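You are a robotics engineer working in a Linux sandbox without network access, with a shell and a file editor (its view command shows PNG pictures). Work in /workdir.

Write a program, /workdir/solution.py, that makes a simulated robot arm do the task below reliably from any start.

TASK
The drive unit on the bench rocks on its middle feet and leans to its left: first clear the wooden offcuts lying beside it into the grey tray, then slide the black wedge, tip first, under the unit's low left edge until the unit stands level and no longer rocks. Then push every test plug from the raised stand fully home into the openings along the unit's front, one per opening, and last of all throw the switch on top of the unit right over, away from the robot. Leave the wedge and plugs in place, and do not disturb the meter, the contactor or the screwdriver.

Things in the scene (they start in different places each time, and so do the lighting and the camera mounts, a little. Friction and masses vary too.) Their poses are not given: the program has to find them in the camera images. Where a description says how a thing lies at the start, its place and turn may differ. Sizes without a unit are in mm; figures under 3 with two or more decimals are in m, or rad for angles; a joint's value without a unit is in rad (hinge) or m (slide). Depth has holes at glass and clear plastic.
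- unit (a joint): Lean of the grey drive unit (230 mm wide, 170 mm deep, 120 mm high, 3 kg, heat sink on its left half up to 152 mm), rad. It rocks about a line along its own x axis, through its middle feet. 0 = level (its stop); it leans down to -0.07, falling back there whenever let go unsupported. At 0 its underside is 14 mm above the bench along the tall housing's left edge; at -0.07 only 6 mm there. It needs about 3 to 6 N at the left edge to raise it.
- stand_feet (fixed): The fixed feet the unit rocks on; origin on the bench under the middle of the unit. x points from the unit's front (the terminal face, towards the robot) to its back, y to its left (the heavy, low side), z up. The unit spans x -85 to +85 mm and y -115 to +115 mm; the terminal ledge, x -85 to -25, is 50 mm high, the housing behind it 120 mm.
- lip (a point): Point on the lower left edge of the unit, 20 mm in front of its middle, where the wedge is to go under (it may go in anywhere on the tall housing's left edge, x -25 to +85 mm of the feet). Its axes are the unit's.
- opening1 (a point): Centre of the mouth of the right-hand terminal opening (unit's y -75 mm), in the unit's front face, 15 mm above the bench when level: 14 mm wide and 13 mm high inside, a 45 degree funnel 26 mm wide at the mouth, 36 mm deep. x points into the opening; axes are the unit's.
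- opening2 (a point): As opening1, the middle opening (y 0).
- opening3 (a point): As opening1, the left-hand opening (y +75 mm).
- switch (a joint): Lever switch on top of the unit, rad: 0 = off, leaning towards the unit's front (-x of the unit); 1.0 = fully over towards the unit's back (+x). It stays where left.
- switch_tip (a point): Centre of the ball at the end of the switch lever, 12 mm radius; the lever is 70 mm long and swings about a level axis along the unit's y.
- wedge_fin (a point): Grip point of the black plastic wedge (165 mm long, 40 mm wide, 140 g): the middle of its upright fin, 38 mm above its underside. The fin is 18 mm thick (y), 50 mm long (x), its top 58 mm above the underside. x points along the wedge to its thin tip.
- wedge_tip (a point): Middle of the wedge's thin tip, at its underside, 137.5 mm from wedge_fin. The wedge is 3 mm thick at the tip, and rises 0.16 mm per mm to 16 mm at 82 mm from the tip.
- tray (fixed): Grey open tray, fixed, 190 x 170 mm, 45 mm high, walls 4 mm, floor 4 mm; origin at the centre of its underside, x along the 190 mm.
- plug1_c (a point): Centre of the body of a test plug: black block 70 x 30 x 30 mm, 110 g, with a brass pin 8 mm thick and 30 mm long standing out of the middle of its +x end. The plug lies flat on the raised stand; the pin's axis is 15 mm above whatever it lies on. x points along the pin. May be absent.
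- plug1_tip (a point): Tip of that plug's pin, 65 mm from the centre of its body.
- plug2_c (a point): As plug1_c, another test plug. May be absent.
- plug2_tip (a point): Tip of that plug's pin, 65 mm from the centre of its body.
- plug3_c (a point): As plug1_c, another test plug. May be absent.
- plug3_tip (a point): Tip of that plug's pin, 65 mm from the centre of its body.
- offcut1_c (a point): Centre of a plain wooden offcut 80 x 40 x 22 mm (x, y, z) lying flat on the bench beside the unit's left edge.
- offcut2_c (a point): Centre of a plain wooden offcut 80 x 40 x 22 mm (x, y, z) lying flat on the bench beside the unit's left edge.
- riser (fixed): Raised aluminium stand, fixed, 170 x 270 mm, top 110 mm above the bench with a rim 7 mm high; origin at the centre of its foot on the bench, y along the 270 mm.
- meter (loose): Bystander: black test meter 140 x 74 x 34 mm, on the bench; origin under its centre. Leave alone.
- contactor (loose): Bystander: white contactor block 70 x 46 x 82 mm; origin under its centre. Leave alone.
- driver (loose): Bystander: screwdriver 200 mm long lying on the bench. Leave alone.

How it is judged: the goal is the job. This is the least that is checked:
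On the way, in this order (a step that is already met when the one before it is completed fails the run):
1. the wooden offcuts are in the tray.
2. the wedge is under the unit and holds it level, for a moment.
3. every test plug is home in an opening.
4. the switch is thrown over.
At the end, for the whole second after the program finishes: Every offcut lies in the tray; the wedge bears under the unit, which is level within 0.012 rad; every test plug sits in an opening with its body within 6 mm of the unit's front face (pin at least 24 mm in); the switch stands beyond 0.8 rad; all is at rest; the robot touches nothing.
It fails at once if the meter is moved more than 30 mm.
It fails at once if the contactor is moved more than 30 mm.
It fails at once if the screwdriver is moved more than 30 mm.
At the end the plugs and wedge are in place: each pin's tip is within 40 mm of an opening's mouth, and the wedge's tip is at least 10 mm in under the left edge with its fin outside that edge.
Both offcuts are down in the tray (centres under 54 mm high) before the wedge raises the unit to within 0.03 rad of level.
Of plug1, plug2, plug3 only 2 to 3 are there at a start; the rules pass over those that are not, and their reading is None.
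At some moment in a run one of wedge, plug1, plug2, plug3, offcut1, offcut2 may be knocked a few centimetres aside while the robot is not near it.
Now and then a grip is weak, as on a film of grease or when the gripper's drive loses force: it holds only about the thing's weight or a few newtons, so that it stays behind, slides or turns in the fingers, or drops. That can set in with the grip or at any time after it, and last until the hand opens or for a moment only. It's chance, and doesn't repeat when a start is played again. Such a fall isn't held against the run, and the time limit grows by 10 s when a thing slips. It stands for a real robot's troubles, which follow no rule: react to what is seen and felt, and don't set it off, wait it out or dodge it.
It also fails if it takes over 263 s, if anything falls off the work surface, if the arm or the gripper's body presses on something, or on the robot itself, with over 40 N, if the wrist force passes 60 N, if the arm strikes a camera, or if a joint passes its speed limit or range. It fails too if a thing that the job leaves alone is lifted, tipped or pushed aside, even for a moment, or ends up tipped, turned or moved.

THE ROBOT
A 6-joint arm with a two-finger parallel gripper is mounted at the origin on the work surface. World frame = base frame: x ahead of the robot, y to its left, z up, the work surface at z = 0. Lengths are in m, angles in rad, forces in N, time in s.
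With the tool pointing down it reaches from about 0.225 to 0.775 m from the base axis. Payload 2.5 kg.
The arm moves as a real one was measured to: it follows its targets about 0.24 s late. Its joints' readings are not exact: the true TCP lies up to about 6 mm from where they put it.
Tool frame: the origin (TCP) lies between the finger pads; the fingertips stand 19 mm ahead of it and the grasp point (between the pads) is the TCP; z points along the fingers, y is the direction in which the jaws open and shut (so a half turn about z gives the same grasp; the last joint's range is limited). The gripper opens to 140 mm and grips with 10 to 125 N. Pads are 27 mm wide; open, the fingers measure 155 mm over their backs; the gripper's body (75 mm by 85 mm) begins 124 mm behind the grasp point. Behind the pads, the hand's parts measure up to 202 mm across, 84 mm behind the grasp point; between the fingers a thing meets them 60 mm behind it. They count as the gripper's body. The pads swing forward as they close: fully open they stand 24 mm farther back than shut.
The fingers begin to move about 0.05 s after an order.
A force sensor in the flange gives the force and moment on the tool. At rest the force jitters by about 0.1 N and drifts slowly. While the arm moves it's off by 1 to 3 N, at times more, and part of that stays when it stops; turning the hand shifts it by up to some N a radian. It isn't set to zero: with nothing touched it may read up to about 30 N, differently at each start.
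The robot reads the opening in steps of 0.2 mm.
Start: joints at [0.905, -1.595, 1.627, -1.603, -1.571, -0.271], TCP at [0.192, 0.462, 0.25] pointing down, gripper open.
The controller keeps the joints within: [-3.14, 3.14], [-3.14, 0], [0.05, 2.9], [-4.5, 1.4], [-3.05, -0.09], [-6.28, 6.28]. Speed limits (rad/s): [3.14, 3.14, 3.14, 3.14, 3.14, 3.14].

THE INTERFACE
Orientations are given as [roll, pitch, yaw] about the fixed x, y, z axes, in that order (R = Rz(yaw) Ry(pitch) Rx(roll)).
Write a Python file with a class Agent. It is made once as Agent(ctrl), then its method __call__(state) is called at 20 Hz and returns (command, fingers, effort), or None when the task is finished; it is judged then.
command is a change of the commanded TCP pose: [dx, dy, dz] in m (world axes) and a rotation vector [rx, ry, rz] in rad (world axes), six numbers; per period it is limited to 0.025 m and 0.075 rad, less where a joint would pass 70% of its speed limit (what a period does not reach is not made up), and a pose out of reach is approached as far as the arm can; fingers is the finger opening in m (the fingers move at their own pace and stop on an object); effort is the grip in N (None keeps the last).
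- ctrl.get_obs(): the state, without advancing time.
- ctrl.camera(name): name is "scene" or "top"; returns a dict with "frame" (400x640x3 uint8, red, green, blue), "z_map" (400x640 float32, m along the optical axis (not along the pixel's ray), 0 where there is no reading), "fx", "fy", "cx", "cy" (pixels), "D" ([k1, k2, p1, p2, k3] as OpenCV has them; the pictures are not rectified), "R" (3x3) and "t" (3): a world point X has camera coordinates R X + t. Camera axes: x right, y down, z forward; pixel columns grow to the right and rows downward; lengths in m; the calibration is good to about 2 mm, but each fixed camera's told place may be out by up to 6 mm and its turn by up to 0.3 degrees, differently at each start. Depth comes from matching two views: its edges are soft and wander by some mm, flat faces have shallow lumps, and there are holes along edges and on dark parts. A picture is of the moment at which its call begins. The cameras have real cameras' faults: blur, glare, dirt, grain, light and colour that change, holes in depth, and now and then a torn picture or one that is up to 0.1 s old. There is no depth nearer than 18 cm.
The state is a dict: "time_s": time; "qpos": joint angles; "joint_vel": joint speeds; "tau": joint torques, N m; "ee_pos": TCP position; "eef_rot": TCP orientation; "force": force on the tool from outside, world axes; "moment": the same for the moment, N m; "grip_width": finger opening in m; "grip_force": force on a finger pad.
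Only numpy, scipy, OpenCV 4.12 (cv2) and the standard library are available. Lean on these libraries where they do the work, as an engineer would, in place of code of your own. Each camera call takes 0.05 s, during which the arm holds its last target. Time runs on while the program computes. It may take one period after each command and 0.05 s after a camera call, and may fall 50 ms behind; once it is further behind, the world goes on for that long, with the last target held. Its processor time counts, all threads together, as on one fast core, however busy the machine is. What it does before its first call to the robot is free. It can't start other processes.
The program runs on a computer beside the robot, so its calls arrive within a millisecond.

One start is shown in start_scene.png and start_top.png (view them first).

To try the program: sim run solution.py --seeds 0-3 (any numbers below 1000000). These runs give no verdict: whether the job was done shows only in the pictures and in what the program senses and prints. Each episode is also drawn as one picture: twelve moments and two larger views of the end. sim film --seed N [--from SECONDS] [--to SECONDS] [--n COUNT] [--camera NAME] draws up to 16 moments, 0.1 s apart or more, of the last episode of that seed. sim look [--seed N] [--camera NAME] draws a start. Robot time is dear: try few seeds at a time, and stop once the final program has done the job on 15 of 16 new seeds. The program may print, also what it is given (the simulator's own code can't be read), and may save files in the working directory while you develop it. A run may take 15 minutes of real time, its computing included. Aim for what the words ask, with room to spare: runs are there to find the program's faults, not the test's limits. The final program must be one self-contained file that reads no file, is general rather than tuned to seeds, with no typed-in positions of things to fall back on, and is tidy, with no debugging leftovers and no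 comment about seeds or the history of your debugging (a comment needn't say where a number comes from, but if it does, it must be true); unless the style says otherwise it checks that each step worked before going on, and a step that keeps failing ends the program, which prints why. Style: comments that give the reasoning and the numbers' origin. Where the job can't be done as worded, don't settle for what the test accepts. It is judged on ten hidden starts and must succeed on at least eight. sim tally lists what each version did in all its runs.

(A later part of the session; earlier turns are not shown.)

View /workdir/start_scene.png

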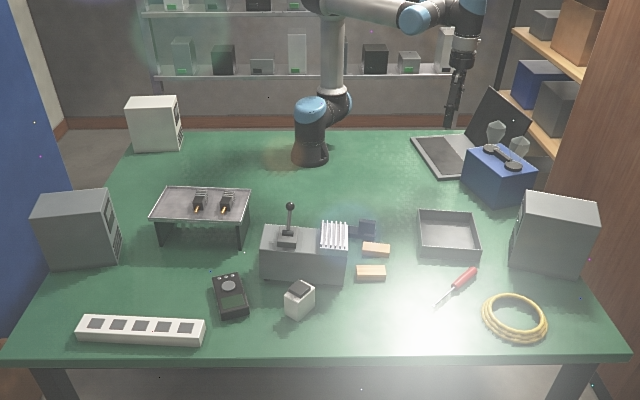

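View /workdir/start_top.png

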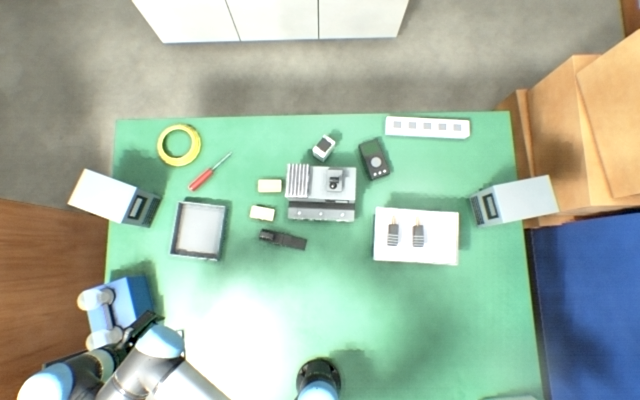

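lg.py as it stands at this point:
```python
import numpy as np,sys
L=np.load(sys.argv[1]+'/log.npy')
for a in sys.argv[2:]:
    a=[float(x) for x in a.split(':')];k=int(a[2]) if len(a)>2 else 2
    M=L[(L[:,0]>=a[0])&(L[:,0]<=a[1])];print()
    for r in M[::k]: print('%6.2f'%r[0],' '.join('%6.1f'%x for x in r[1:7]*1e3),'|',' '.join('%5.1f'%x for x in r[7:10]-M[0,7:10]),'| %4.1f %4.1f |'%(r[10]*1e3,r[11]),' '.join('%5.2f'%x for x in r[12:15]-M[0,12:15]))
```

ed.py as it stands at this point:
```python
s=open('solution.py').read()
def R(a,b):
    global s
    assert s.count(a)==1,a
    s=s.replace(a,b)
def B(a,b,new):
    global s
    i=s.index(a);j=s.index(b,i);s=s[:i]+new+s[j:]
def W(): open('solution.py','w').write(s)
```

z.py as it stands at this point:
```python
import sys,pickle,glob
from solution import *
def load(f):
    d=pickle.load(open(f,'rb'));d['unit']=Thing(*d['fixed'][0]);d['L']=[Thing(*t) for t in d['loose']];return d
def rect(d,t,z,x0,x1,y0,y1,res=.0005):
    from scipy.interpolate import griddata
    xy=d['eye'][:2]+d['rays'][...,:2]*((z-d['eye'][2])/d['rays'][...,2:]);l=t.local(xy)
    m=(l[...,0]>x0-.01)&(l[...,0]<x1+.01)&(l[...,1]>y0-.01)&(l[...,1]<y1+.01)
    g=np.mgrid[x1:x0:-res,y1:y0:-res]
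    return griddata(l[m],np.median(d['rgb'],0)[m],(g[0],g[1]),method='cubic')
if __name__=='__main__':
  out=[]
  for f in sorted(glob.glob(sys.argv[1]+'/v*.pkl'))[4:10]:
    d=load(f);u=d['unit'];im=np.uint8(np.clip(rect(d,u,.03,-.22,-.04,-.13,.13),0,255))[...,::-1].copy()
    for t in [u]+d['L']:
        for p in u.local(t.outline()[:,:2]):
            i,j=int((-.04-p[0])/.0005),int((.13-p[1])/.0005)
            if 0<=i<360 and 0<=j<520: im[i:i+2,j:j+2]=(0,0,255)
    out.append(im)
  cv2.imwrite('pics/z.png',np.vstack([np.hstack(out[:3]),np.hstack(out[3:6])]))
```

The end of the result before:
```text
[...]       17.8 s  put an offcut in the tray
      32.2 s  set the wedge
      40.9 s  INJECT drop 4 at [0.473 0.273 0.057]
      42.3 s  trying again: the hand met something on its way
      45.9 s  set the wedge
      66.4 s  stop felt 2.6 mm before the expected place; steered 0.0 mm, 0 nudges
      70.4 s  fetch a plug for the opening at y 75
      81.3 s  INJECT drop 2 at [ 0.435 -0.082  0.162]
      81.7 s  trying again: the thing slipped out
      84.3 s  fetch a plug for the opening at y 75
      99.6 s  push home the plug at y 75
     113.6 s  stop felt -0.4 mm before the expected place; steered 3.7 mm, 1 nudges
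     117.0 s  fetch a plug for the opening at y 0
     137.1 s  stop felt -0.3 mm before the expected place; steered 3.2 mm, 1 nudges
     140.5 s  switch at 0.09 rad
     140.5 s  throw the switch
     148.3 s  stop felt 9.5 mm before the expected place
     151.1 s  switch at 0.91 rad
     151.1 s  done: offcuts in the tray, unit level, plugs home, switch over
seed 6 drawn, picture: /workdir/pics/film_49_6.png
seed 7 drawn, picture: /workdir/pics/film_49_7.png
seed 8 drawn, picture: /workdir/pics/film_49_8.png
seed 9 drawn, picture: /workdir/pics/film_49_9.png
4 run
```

```bash
cd /workdir; python3 lg.py runs/225566750_31556 22.8:24.4:3 79.8:81.5:3; python3 lg.py runs/225566823_31558 100.2:101.8:3 57:72:10; python3 lg.py runs/225566774_31560 41:42.8:3 88.8:90.2:3
cat > vw.py <<'E'
from z import *
ims=[]
for a in sys.argv[1:]:
    r,ks=a.split(':')
    for k in ks.split(','):
        d=load(glob.glob('runs/*%s/v%02d.pkl'%(r,int(k)))[0]);im=np.uint8(np.median(d['rgb'],0))[...,::-1];S=2
        im=cv2.resize(im,None,fx=S,fy=S,interpolation=2)
        from scipy.spatial import cKDTree
        sl=(d['rays'][...,:2]/d['rays'][...,2:]).reshape(-1,2);T=cKDTree(sl)
        for t in d['L']:
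            p=t.outline();i=T.query((p[:,:2]-d['eye'][:2])/(p[:,2:]-d['eye'][2]))[1];im[i//640*S,i%640*S]=(0,0,255)
        im=im[260:660,300:900].copy();cv2.putText(im,'%s %.0f '%(r,d['t'])+' '.join('%.0f'%(t.z*1e3) for t in d['L']),(5,15),0,.5,(255,255,255));ims.append(im)
ims+=[ims[0]*0]*(-len(ims)%3)
cv2.imwrite('pics/z.png',np.vstack([np.hstack(ims[i:i+3]) for i in range(0,len(ims),3)]))
E
python3 vw.py 31556:2,3,6,7 31558:4,5,6,7 31560:4,6,7 31561:4
```

View /workdir/pics/z.png

```text

 22.84  519.5  306.0   36.5  519.5  306.0   38.2 |   0.0   0.0   0.0 | 72.1  0.0 |  0.00  0.00  0.00
 22.99  519.5  306.0   35.6  519.5  306.0   37.3 |  -0.2  -0.5   0.3 | 72.1  0.0 | -0.03 -0.00 -0.01
 23.14  519.5  306.0   34.7  519.5  306.0   36.4 |  -0.2  -1.2  -0.7 | 72.1  0.0 | -0.05 -0.01 -0.01
 23.29  519.5  306.0   33.8  519.5  306.0   35.5 |  -0.0  -1.7  -0.1 | 72.1  0.0 | -0.06 -0.00 -0.03
 23.44  519.5  306.0   32.9  519.5  306.0   34.6 |  -0.1  -1.5   0.1 | 72.1  0.0 | -0.07 -0.02 -0.02
 23.59  519.5  306.0   32.0  519.5  306.0   33.7 |  -0.2  -1.1   0.6 | 72.1  0.0 | -0.05 -0.02 -0.02
 23.74  519.5  306.0   28.0  519.6  306.1   32.9 |  -0.5  -1.4   3.2 | 72.1  1.7 | -0.10  0.31  0.00
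 23.89  519.8  306.2   37.3  520.0  306.3   31.6 |  -1.1  -2.3  15.3 | 72.1  8.2 | -0.16  1.29  0.05
 24.04  519.8  306.2   55.6  519.7  306.1   33.0 |   0.0  -1.9   0.7 | 72.1  0.8 | -0.16  0.31  0.04
 24.19  519.8  306.2   93.6  519.6  306.1   42.0 |   0.3  -1.2  -1.4 | 72.1  0.0 | -0.02 -0.01  0.00
 24.34  519.8  306.2  134.4  520.0  306.2   65.2 |   0.3  -1.3  -0.1 | 72.1  0.0 | -0.02 -0.02 -0.00

 79.81  610.4  247.3   57.0  581.2  254.7   54.7 |   0.0   0.0   0.0 | 17.9  2.7 |  0.00  0.00  0.00
 79.96  619.7  244.9   57.0  594.2  251.5   56.3 |   2.0  -0.9  -1.6 | 16.9 28.1 | -0.03 -0.38  0.01
 80.11  619.7  244.9   57.0  609.0  247.7   56.7 |   3.5  -1.1  -2.0 | 16.9 28.1 | -0.03 -0.50  0.05
 80.26  619.7  244.9   57.0  616.1  245.8   56.7 |   2.8  -0.2  -2.4 | 16.9 28.1 | -0.01 -0.43  0.05
 80.41  619.7  244.9   57.0  618.5  245.2   56.8 |   3.2  -0.6  -1.8 | 16.9 28.1 | -0.03 -0.43  0.05
 80.56  619.7  244.9   57.0  619.3  245.0   56.8 |   2.6  -0.7  -2.2 | 16.9 28.1 | -0.04 -0.41  0.03
 80.71  619.7  244.9   53.1  619.5  244.9   56.8 |   3.0  -1.0  -1.9 | 16.9 28.1 | -0.05 -0.42  0.03
 80.86  619.7  244.9   48.9  619.6  244.9   55.3 |   2.0  -1.0   3.4 | 16.9 28.8 |  0.06  0.12  0.04
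 81.01  619.7  245.0   59.0  619.8  245.0   54.9 | -12.4  -4.1  29.6 | 16.9 31.3 | -1.29  4.84  0.02
 81.16  619.7  245.0   59.0  619.6  245.0   55.9 |   3.1  -0.6  -2.6 | 17.5 12.9 | -0.00 -0.39  0.04
 81.31  619.7  245.0   59.0  619.7  245.0   57.9 |   3.1  -0.9  -0.1 | 18.9  0.0 | -0.05 -0.41  0.05
 81.46  619.7  245.0   59.0  619.7  245.0   58.7 |   3.1  -0.1  -0.9 | 25.6  0.0 | -0.02 -0.39  0.07

100.22  469.1  141.6   44.5  470.1  159.2   44.5 |   0.0   0.0   0.0 | 28.4 25.8 |  0.00  0.00  0.00
100.38  468.6  132.4   44.5  469.6  150.0   44.5 |  -1.8  -1.1   1.9 | 28.4 25.8 |  0.03  0.03 -0.00
100.53  468.1  123.2   44.5  469.1  140.8   44.5 |  -1.1  -0.1   1.4 | 28.4 25.8 |  0.02  0.03 -0.00
100.67  467.8  118.0   44.5  468.6  131.6   44.5 |  -2.0  -1.7   1.6 | 28.4 25.8 |  0.01  0.03 -0.01
100.83  467.8  117.6   44.5  468.1  123.8   44.5 |  -3.0  -1.6   1.6 | 28.4 25.8 | -0.04  0.03 -0.01
100.97  467.8  117.6   44.5  467.9  119.7   44.5 |  -1.2  -2.5   2.1 | 28.4 25.8 | -0.04  0.04 -0.01
101.12  467.8  117.6   44.5  467.8  118.3   44.5 |  -1.8  -2.4   1.4 | 28.4 25.8 | -0.02  0.02 -0.01
101.28  467.8  117.6   40.6  467.8  117.8   44.5 |  -2.3  -1.8   4.2 | 28.4 26.0 |  0.09  0.26 -0.03
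101.42  467.8  117.8   48.3  468.0  117.9   44.1 |  -9.8  -0.4  20.1 | 28.4 27.5 |  0.40  2.59 -0.04
101.58  467.8  117.8   48.3  467.7  117.8   45.8 |  -2.5  -2.2   0.8 | 29.1 15.5 | -0.09  0.03 -0.03
101.72  467.8  117.8   48.3  467.8  117.8   47.5 |  -1.7  -2.8   1.4 | 30.4  0.0 | -0.10  0.03 -0.01

 57.04  458.1  299.9   52.6  458.3  300.0   42.7 |   0.0   0.0   0.0 | 17.2 26.0 |  0.00  0.00  0.00
 57.54  458.1  299.9  154.1  458.6  300.1   96.0 |   2.0   1.2  -8.6 | 17.2 25.1 |  0.31 -0.61  0.03
 58.04  468.8  298.1  204.0  458.9  300.2  189.2 |   1.6   1.5  -8.6 | 17.2 25.1 |  0.32 -0.57  0.03
 58.54  569.4  280.8  204.0  513.1  291.0  204.1 |   1.6   1.1  -8.0 | 17.2 25.1 |  0.30 -0.57  0.02
 59.04  580.1  279.0  204.0  576.8  279.5  203.9 |   2.9   1.2  -8.4 | 17.2 25.1 |  0.30 -0.66  0.03
 59.54  580.1  279.0  175.6  580.1  279.0  202.5 |   2.2   0.8  -7.5 | 17.2 25.1 |  0.30 -0.61  0.03
 60.04  580.1  279.0   80.9  580.7  279.1  134.4 |   3.4   1.2  -9.0 | 17.2 25.1 |  0.31 -0.63  0.03
 60.54  580.1  279.0   53.5  580.1  279.0   64.7 |   3.7   0.8  -9.1 | 17.2 25.1 |  0.29 -0.62  0.02
 61.04  580.1  279.0   45.0  580.0  278.9   47.6 |   2.7   0.5  -8.1 | 17.2 25.1 |  0.29 -0.63  0.02
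 61.54  580.1  279.0   45.0  580.1  279.0   45.0 |   2.8   0.7  -7.7 | 26.0  0.0 |  0.29 -0.63  0.03
 62.04  580.1  279.0   42.0  580.1  279.0   42.6 |   3.7   1.0  -7.2 | 31.1  0.0 |  0.30 -0.64  0.04
 62.54  580.1  279.0   42.7  580.2  279.0   42.5 |   3.5   0.9  -7.9 | 17.0 32.2 |  0.32 -0.71  0.02
 63.04  579.9  275.0   42.7  580.0  278.4   42.6 |   3.5   1.9  -8.1 | 17.0 32.1 |  0.33 -0.63  0.04
 63.54  579.4  267.0   42.7  579.6  271.5   42.6 |   2.8   1.0  -8.8 | 17.0 32.1 |  0.31 -0.62  0.04
 64.04  579.0  259.0   42.7  579.1  263.6   42.6 |   2.6   1.6  -9.1 | 17.0 32.1 |  0.33 -0.61  0.04
 64.54  578.5  251.0   42.7  578.7  255.6   42.6 |   3.0   1.7  -8.7 | 17.0 32.1 |  0.31 -0.63  0.04
 65.04  578.0  243.0   42.7  578.2  247.6   42.6 |   2.9   1.2  -8.3 | 17.0 32.1 |  0.29 -0.64  0.03
 65.54  577.5  235.1   42.7  577.6  240.4   42.7 |   1.9   5.8  -9.2 | 17.0 32.2 |  2.04 -0.36  0.29
 66.04  583.3  233.4   42.7  577.2  232.6   42.6 |   1.1   5.9  -9.1 | 17.0 32.1 |  1.85 -0.42  0.26
 66.54  604.6  242.0   42.7  591.8  238.0   42.5 |  -0.3   4.0  -9.0 | 17.0 32.2 |  1.30  0.17 -0.04
 67.04  628.8  245.9   42.7  614.4  244.4   42.6 |  -2.9   3.0  -6.3 | 17.0 32.4 |  0.96  0.34 -0.11
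 67.54  654.9  244.7   42.7  639.5  246.3   42.8 |  -3.2   4.2  -5.4 | 17.0 32.6 |  1.21  0.61 -0.12
 68.04  681.7  238.1   42.8  666.0  243.0   42.9 |  -5.0   4.5  -4.3 | 17.0 32.7 |  1.51  0.69 -0.14
 68.54  682.8  230.2   42.8  682.3  235.5   43.0 |  -0.6   7.6  -5.8 | 17.0 32.4 |  2.04 -0.60  0.02
 69.04  682.4  224.1   42.8  682.6  228.0   43.0 |   0.8   6.8  -8.0 | 17.0 32.3 |  1.89 -0.81  0.04
 69.54  682.2  220.7   42.8  682.3  223.3   43.0 |   0.8   6.2  -7.7 | 17.0 32.3 |  1.85 -0.81  0.04
 70.04  682.0  217.7   42.8  682.2  220.1   43.0 |   0.3   6.5  -7.9 | 17.0 32.3 |  1.83 -0.79  0.04
 70.54  681.9  214.8   42.8  682.0  217.2   42.9 |   0.7   6.9  -7.4 | 17.0 32.3 |  1.82 -0.81  0.05
 71.04  681.7  212.0   42.8  681.8  214.3   42.9 |   0.7   7.3  -6.6 | 17.0 32.3 |  1.80 -0.82  0.05
 71.54  681.6  209.9   42.8  681.6  212.9   42.9 |   0.9  16.0  -8.9 | 17.0 32.0 |  4.40 -1.29  0.04

 41.03  565.0  263.2   57.0  510.7  260.2   57.8 |   0.0   0.0   0.0 | 17.0 22.4 |  0.00  0.00  0.00
 41.18  569.9  263.5   57.0  540.7  262.0   57.9 |  -3.5  -1.7   5.4 | 17.0 23.0 | -0.14  0.79 -0.04
 41.33  569.9  263.5   57.0  559.5  263.1   57.9 |  -3.8  -1.8  10.0 | 17.0 23.5 | -0.19  1.31 -0.07
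 41.48  569.9  263.5   57.0  566.8  263.5   58.0 |  -4.7  -1.9  13.1 | 17.0 23.7 | -0.25  1.61 -0.08
 41.63  569.9  263.5   57.0  569.1  263.7   58.0 |  -5.0  -1.1  12.8 | 17.0 23.7 | -0.26  1.60 -0.09
 41.78  569.9  263.5   57.0  569.7  263.7   58.0 |  -7.7  -1.3  15.1 | 17.0 23.9 | -0.38  2.40 -0.07
 41.93  569.9  263.5   57.0  569.8  263.7   58.1 |  -4.0  -1.0   9.9 | 17.0 23.3 | -0.24  0.95 -0.08
 42.08  570.0  263.7   56.9  570.0  263.7   58.0 |  -7.7  -1.7  14.7 | 17.0 23.8 | -0.35  2.28 -0.07
 42.23  570.0  263.8   61.9  570.0  263.8   57.9 | -10.7  -2.8  23.1 | 17.0 24.6 | -0.70  3.49 -0.07
 42.38  570.0  263.8   61.9  570.1  263.8   58.1 |  -4.3  -1.8   8.0 | 17.0 23.3 | -0.18  1.13  0.00
 42.53  570.0  263.8   61.9  569.8  263.5   59.1 |   0.5  -1.4  -0.7 | 18.1  0.3 | -0.08 -0.02  0.02
 42.68  570.0  263.8   61.9  569.9  263.6   60.3 |   1.0  -1.1  -0.3 | 20.0  0.0 | -0.03 -0.06  0.02

 88.81  382.7   -7.2   32.2  382.7   -7.2   39.6 |   0.0   0.0   0.0 | 61.9  0.0 |  0.00  0.00  0.00
 88.96  382.7   -7.2   29.5  382.7   -7.2   36.1 |  -0.6  -0.3  -0.1 | 61.9  0.0 | -0.01 -0.01  0.01
 89.11  382.7   -7.2   29.5  382.7   -7.2   32.2 |  -0.9   0.2  -0.0 | 61.9  0.0 |  0.00 -0.01  0.02
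 89.26  382.7   -7.2   29.5  382.6   -7.2   30.4 |  -0.7   0.8  -0.2 | 52.1  0.0 |  0.01 -0.01  0.01
 89.41  382.7   -7.2   29.5  382.8   -7.2   30.0 |  -4.8   2.6  10.4 | 29.1 22.8 |  0.42  1.12  0.00
 89.56  382.7   -7.2   34.2  382.8   -7.2   29.9 |  -6.3   3.3  14.3 | 29.1 23.3 |  0.65  1.85  0.01
 89.71  382.7   -7.2   44.5  382.5   -7.1   30.9 |  -1.0   0.6  -1.6 | 29.1 21.8 |  0.01  0.00  0.02
 89.86  382.5   -7.1   28.8  382.8   -7.2   37.0 |  -0.6  -0.5   0.3 | 29.1 21.8 | -0.01 -0.03  0.02
 90.01  382.5   -7.1   28.8  382.6   -7.2   33.2 |  -0.9   0.5  -1.4 | 29.6  8.3 |  0.00 -0.00  0.01
 90.16  382.5   -7.1   28.8  382.5   -7.1   30.3 |  -1.1   0.1  -0.4 | 31.1  0.0 |  0.01 -0.01  0.02
```

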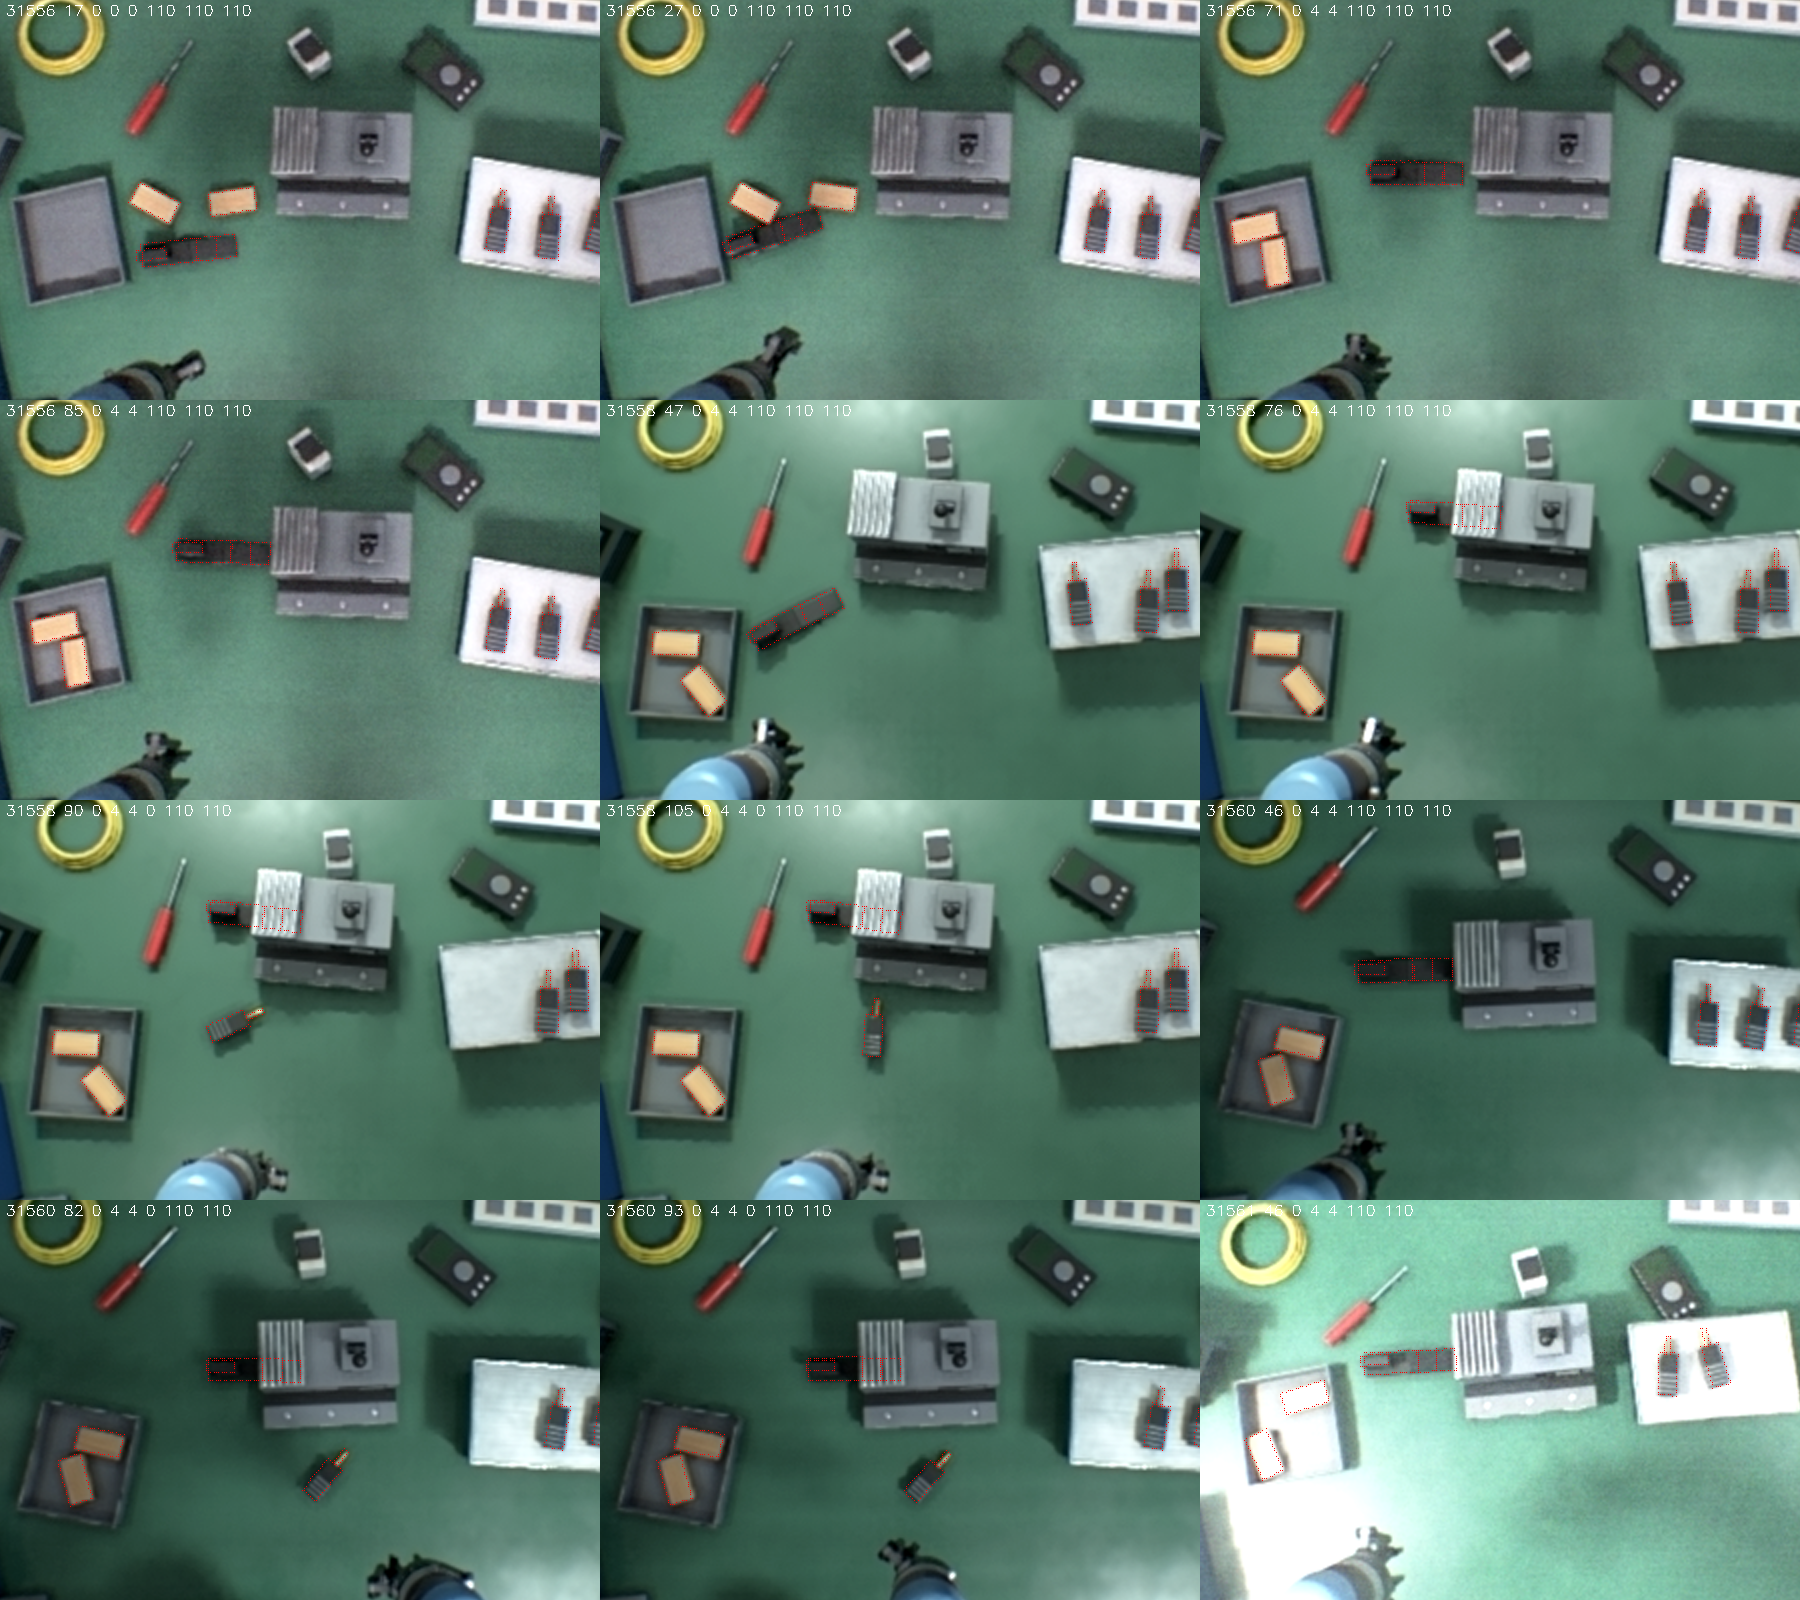

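```bash
cd /workdir; python3 - <<'E'
from ed import *
R("GRIP = 22.0\n","GRIP = 16.0\n")
R("-0.024 - 0.02 * abs","-0.024 - 0.028 * abs")
R('''        yield from arm.must_move(np.r_[xy, touch - 0.009], speed=CREEP, steady=True, limit=6)
        yield from arm.must_move(np.r_[xy, hand.z], speed=0.04, limit=8)
        yield from arm.wait(0.2)
''','''        # Creep past the heights at which a finger could meet the thing or a neighbour.
        creep_to = touch - 0.010 if thing.shape is WEDGE else hand.z
        yield from arm.must_move(np.r_[xy, creep_to], speed=CREEP, steady=True, limit=6)
        yield from arm.must_move(np.r_[xy, hand.z], speed=0.04, limit=8)
        yield from arm.settle()
''')
R('''    def grip(self):''','''    def ease_up(self, lift):
        """Closing fingers press a thing on its support; take that load off before guarding a move."""
        yield from self.step(self.target + (0, 0, lift))
        yield from self.wait(0.2)

    def grip(self):''')
R('''        twist = arm.yaw - thing.yaw
''','''        yield from arm.ease_up(0.002)
        twist = arm.yaw - thing.yaw
''')
R("yield from arm.must_move(arm.target + shift, limit=25)","yield from arm.ease_up(lift)")
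R("        yield from self.arm.wait(0.2)\n        yield from self.close_on","        yield from self.arm.settle()\n        yield from self.close_on")
W()
E
cat > t7.py <<'E'
from z import *
np.set_printoptions(precision=3,suppress=True,linewidth=200)
A=[]
for r in sorted(glob.glob('runs/*'))[1:]:
    D=[load(f) for f in sorted(glob.glob(r+'/v*.pkl'))];st=[];hm=[]
    for d in D:
        u=d['unit']
        for p in d['L']:
            if len(p.shape)==2 and p.z<.01:
                x,y=u.local(p.xy);a=wrap(p.yaw-u.yaw)
                if abs(x+.17)<.012 and abs(a)<.15: st.append(a)
                if d is D[-1] and abs(x+.12)<.012: hm.append((a,wrap(y,.075)))
    d=D[-1];u=d['unit'];img=np.median(d['rgb'],0).mean(-1);l=u.local(d['eye'][:2]+d['rays'][...,:2]*((.051-d['eye'][2])/d['rays'][...,2:]));th=img-cv2.medianBlur(img.astype('f4'),5);sc=[]
    for y in OPENINGS:
        m=np.hypot(l[...,0]+.067,l[...,1]-y)<.011;w=np.where(m,th,0);w=np.maximum(w-.2*w.max(),0);sc.append((l*w[...,None]).sum((0,1))/w.sum()-[0,y])
    print(r,'staged',np.array(st[:1]),'home',np.array(hm).T.ravel(),'screws',np.mean(sc,0)*1e3)
E
python3 t7.py
```

```text
runs/224996398_29995 staged [] home [] screws [-62.831   2.478]
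runs/224996453_29997 staged [-0.035] home [-0.012 -0.032 -0.002 -0.   ] screws [-65.309   3.232]
runs/224996489_29994 staged [-0.05] home [-0.131 -0.035  0.044 -0.     0.001 -0.   ] screws [-66.548   1.108]
runs/225237146_14278 staged [-0.006] home [-0.022  0.055  0.001  0.003] screws [-62.968   3.89 ]
runs/225237187_14276 staged [-0.027] home [-0.086 -0.021  0.005  0.001  0.001  0.002] screws [-65.201   5.848]
runs/225237296_14280 staged [-0.023] home [-0.049 -0.039 -0.     0.   ] screws [-66.747   1.966]
runs/225237299_14282 staged [0.037] home [-0.011 -0.046 -0.077  0.001 -0.001  0.002] screws [-67.186   4.877]
runs/225566750_31556 staged [-0.003] home [ 0.04   0.012 -0.097  0.003  0.001  0.001] screws [-66.308   2.784]
runs/225566774_31560 staged [-0.01] home [-0.015 -0.026 -0.018  0.    -0.001 -0.   ] screws [-66.521  -1.077]
runs/225566784_31561 staged [-0.007] home [-0.071  0.01   0.004  0.003] screws [-65.687   4.939]
runs/225566823_31558 staged [0.038] home [-0.018  0.014 -0.067  0.    -0.001 -0.001] screws [-63.356   0.063]
```

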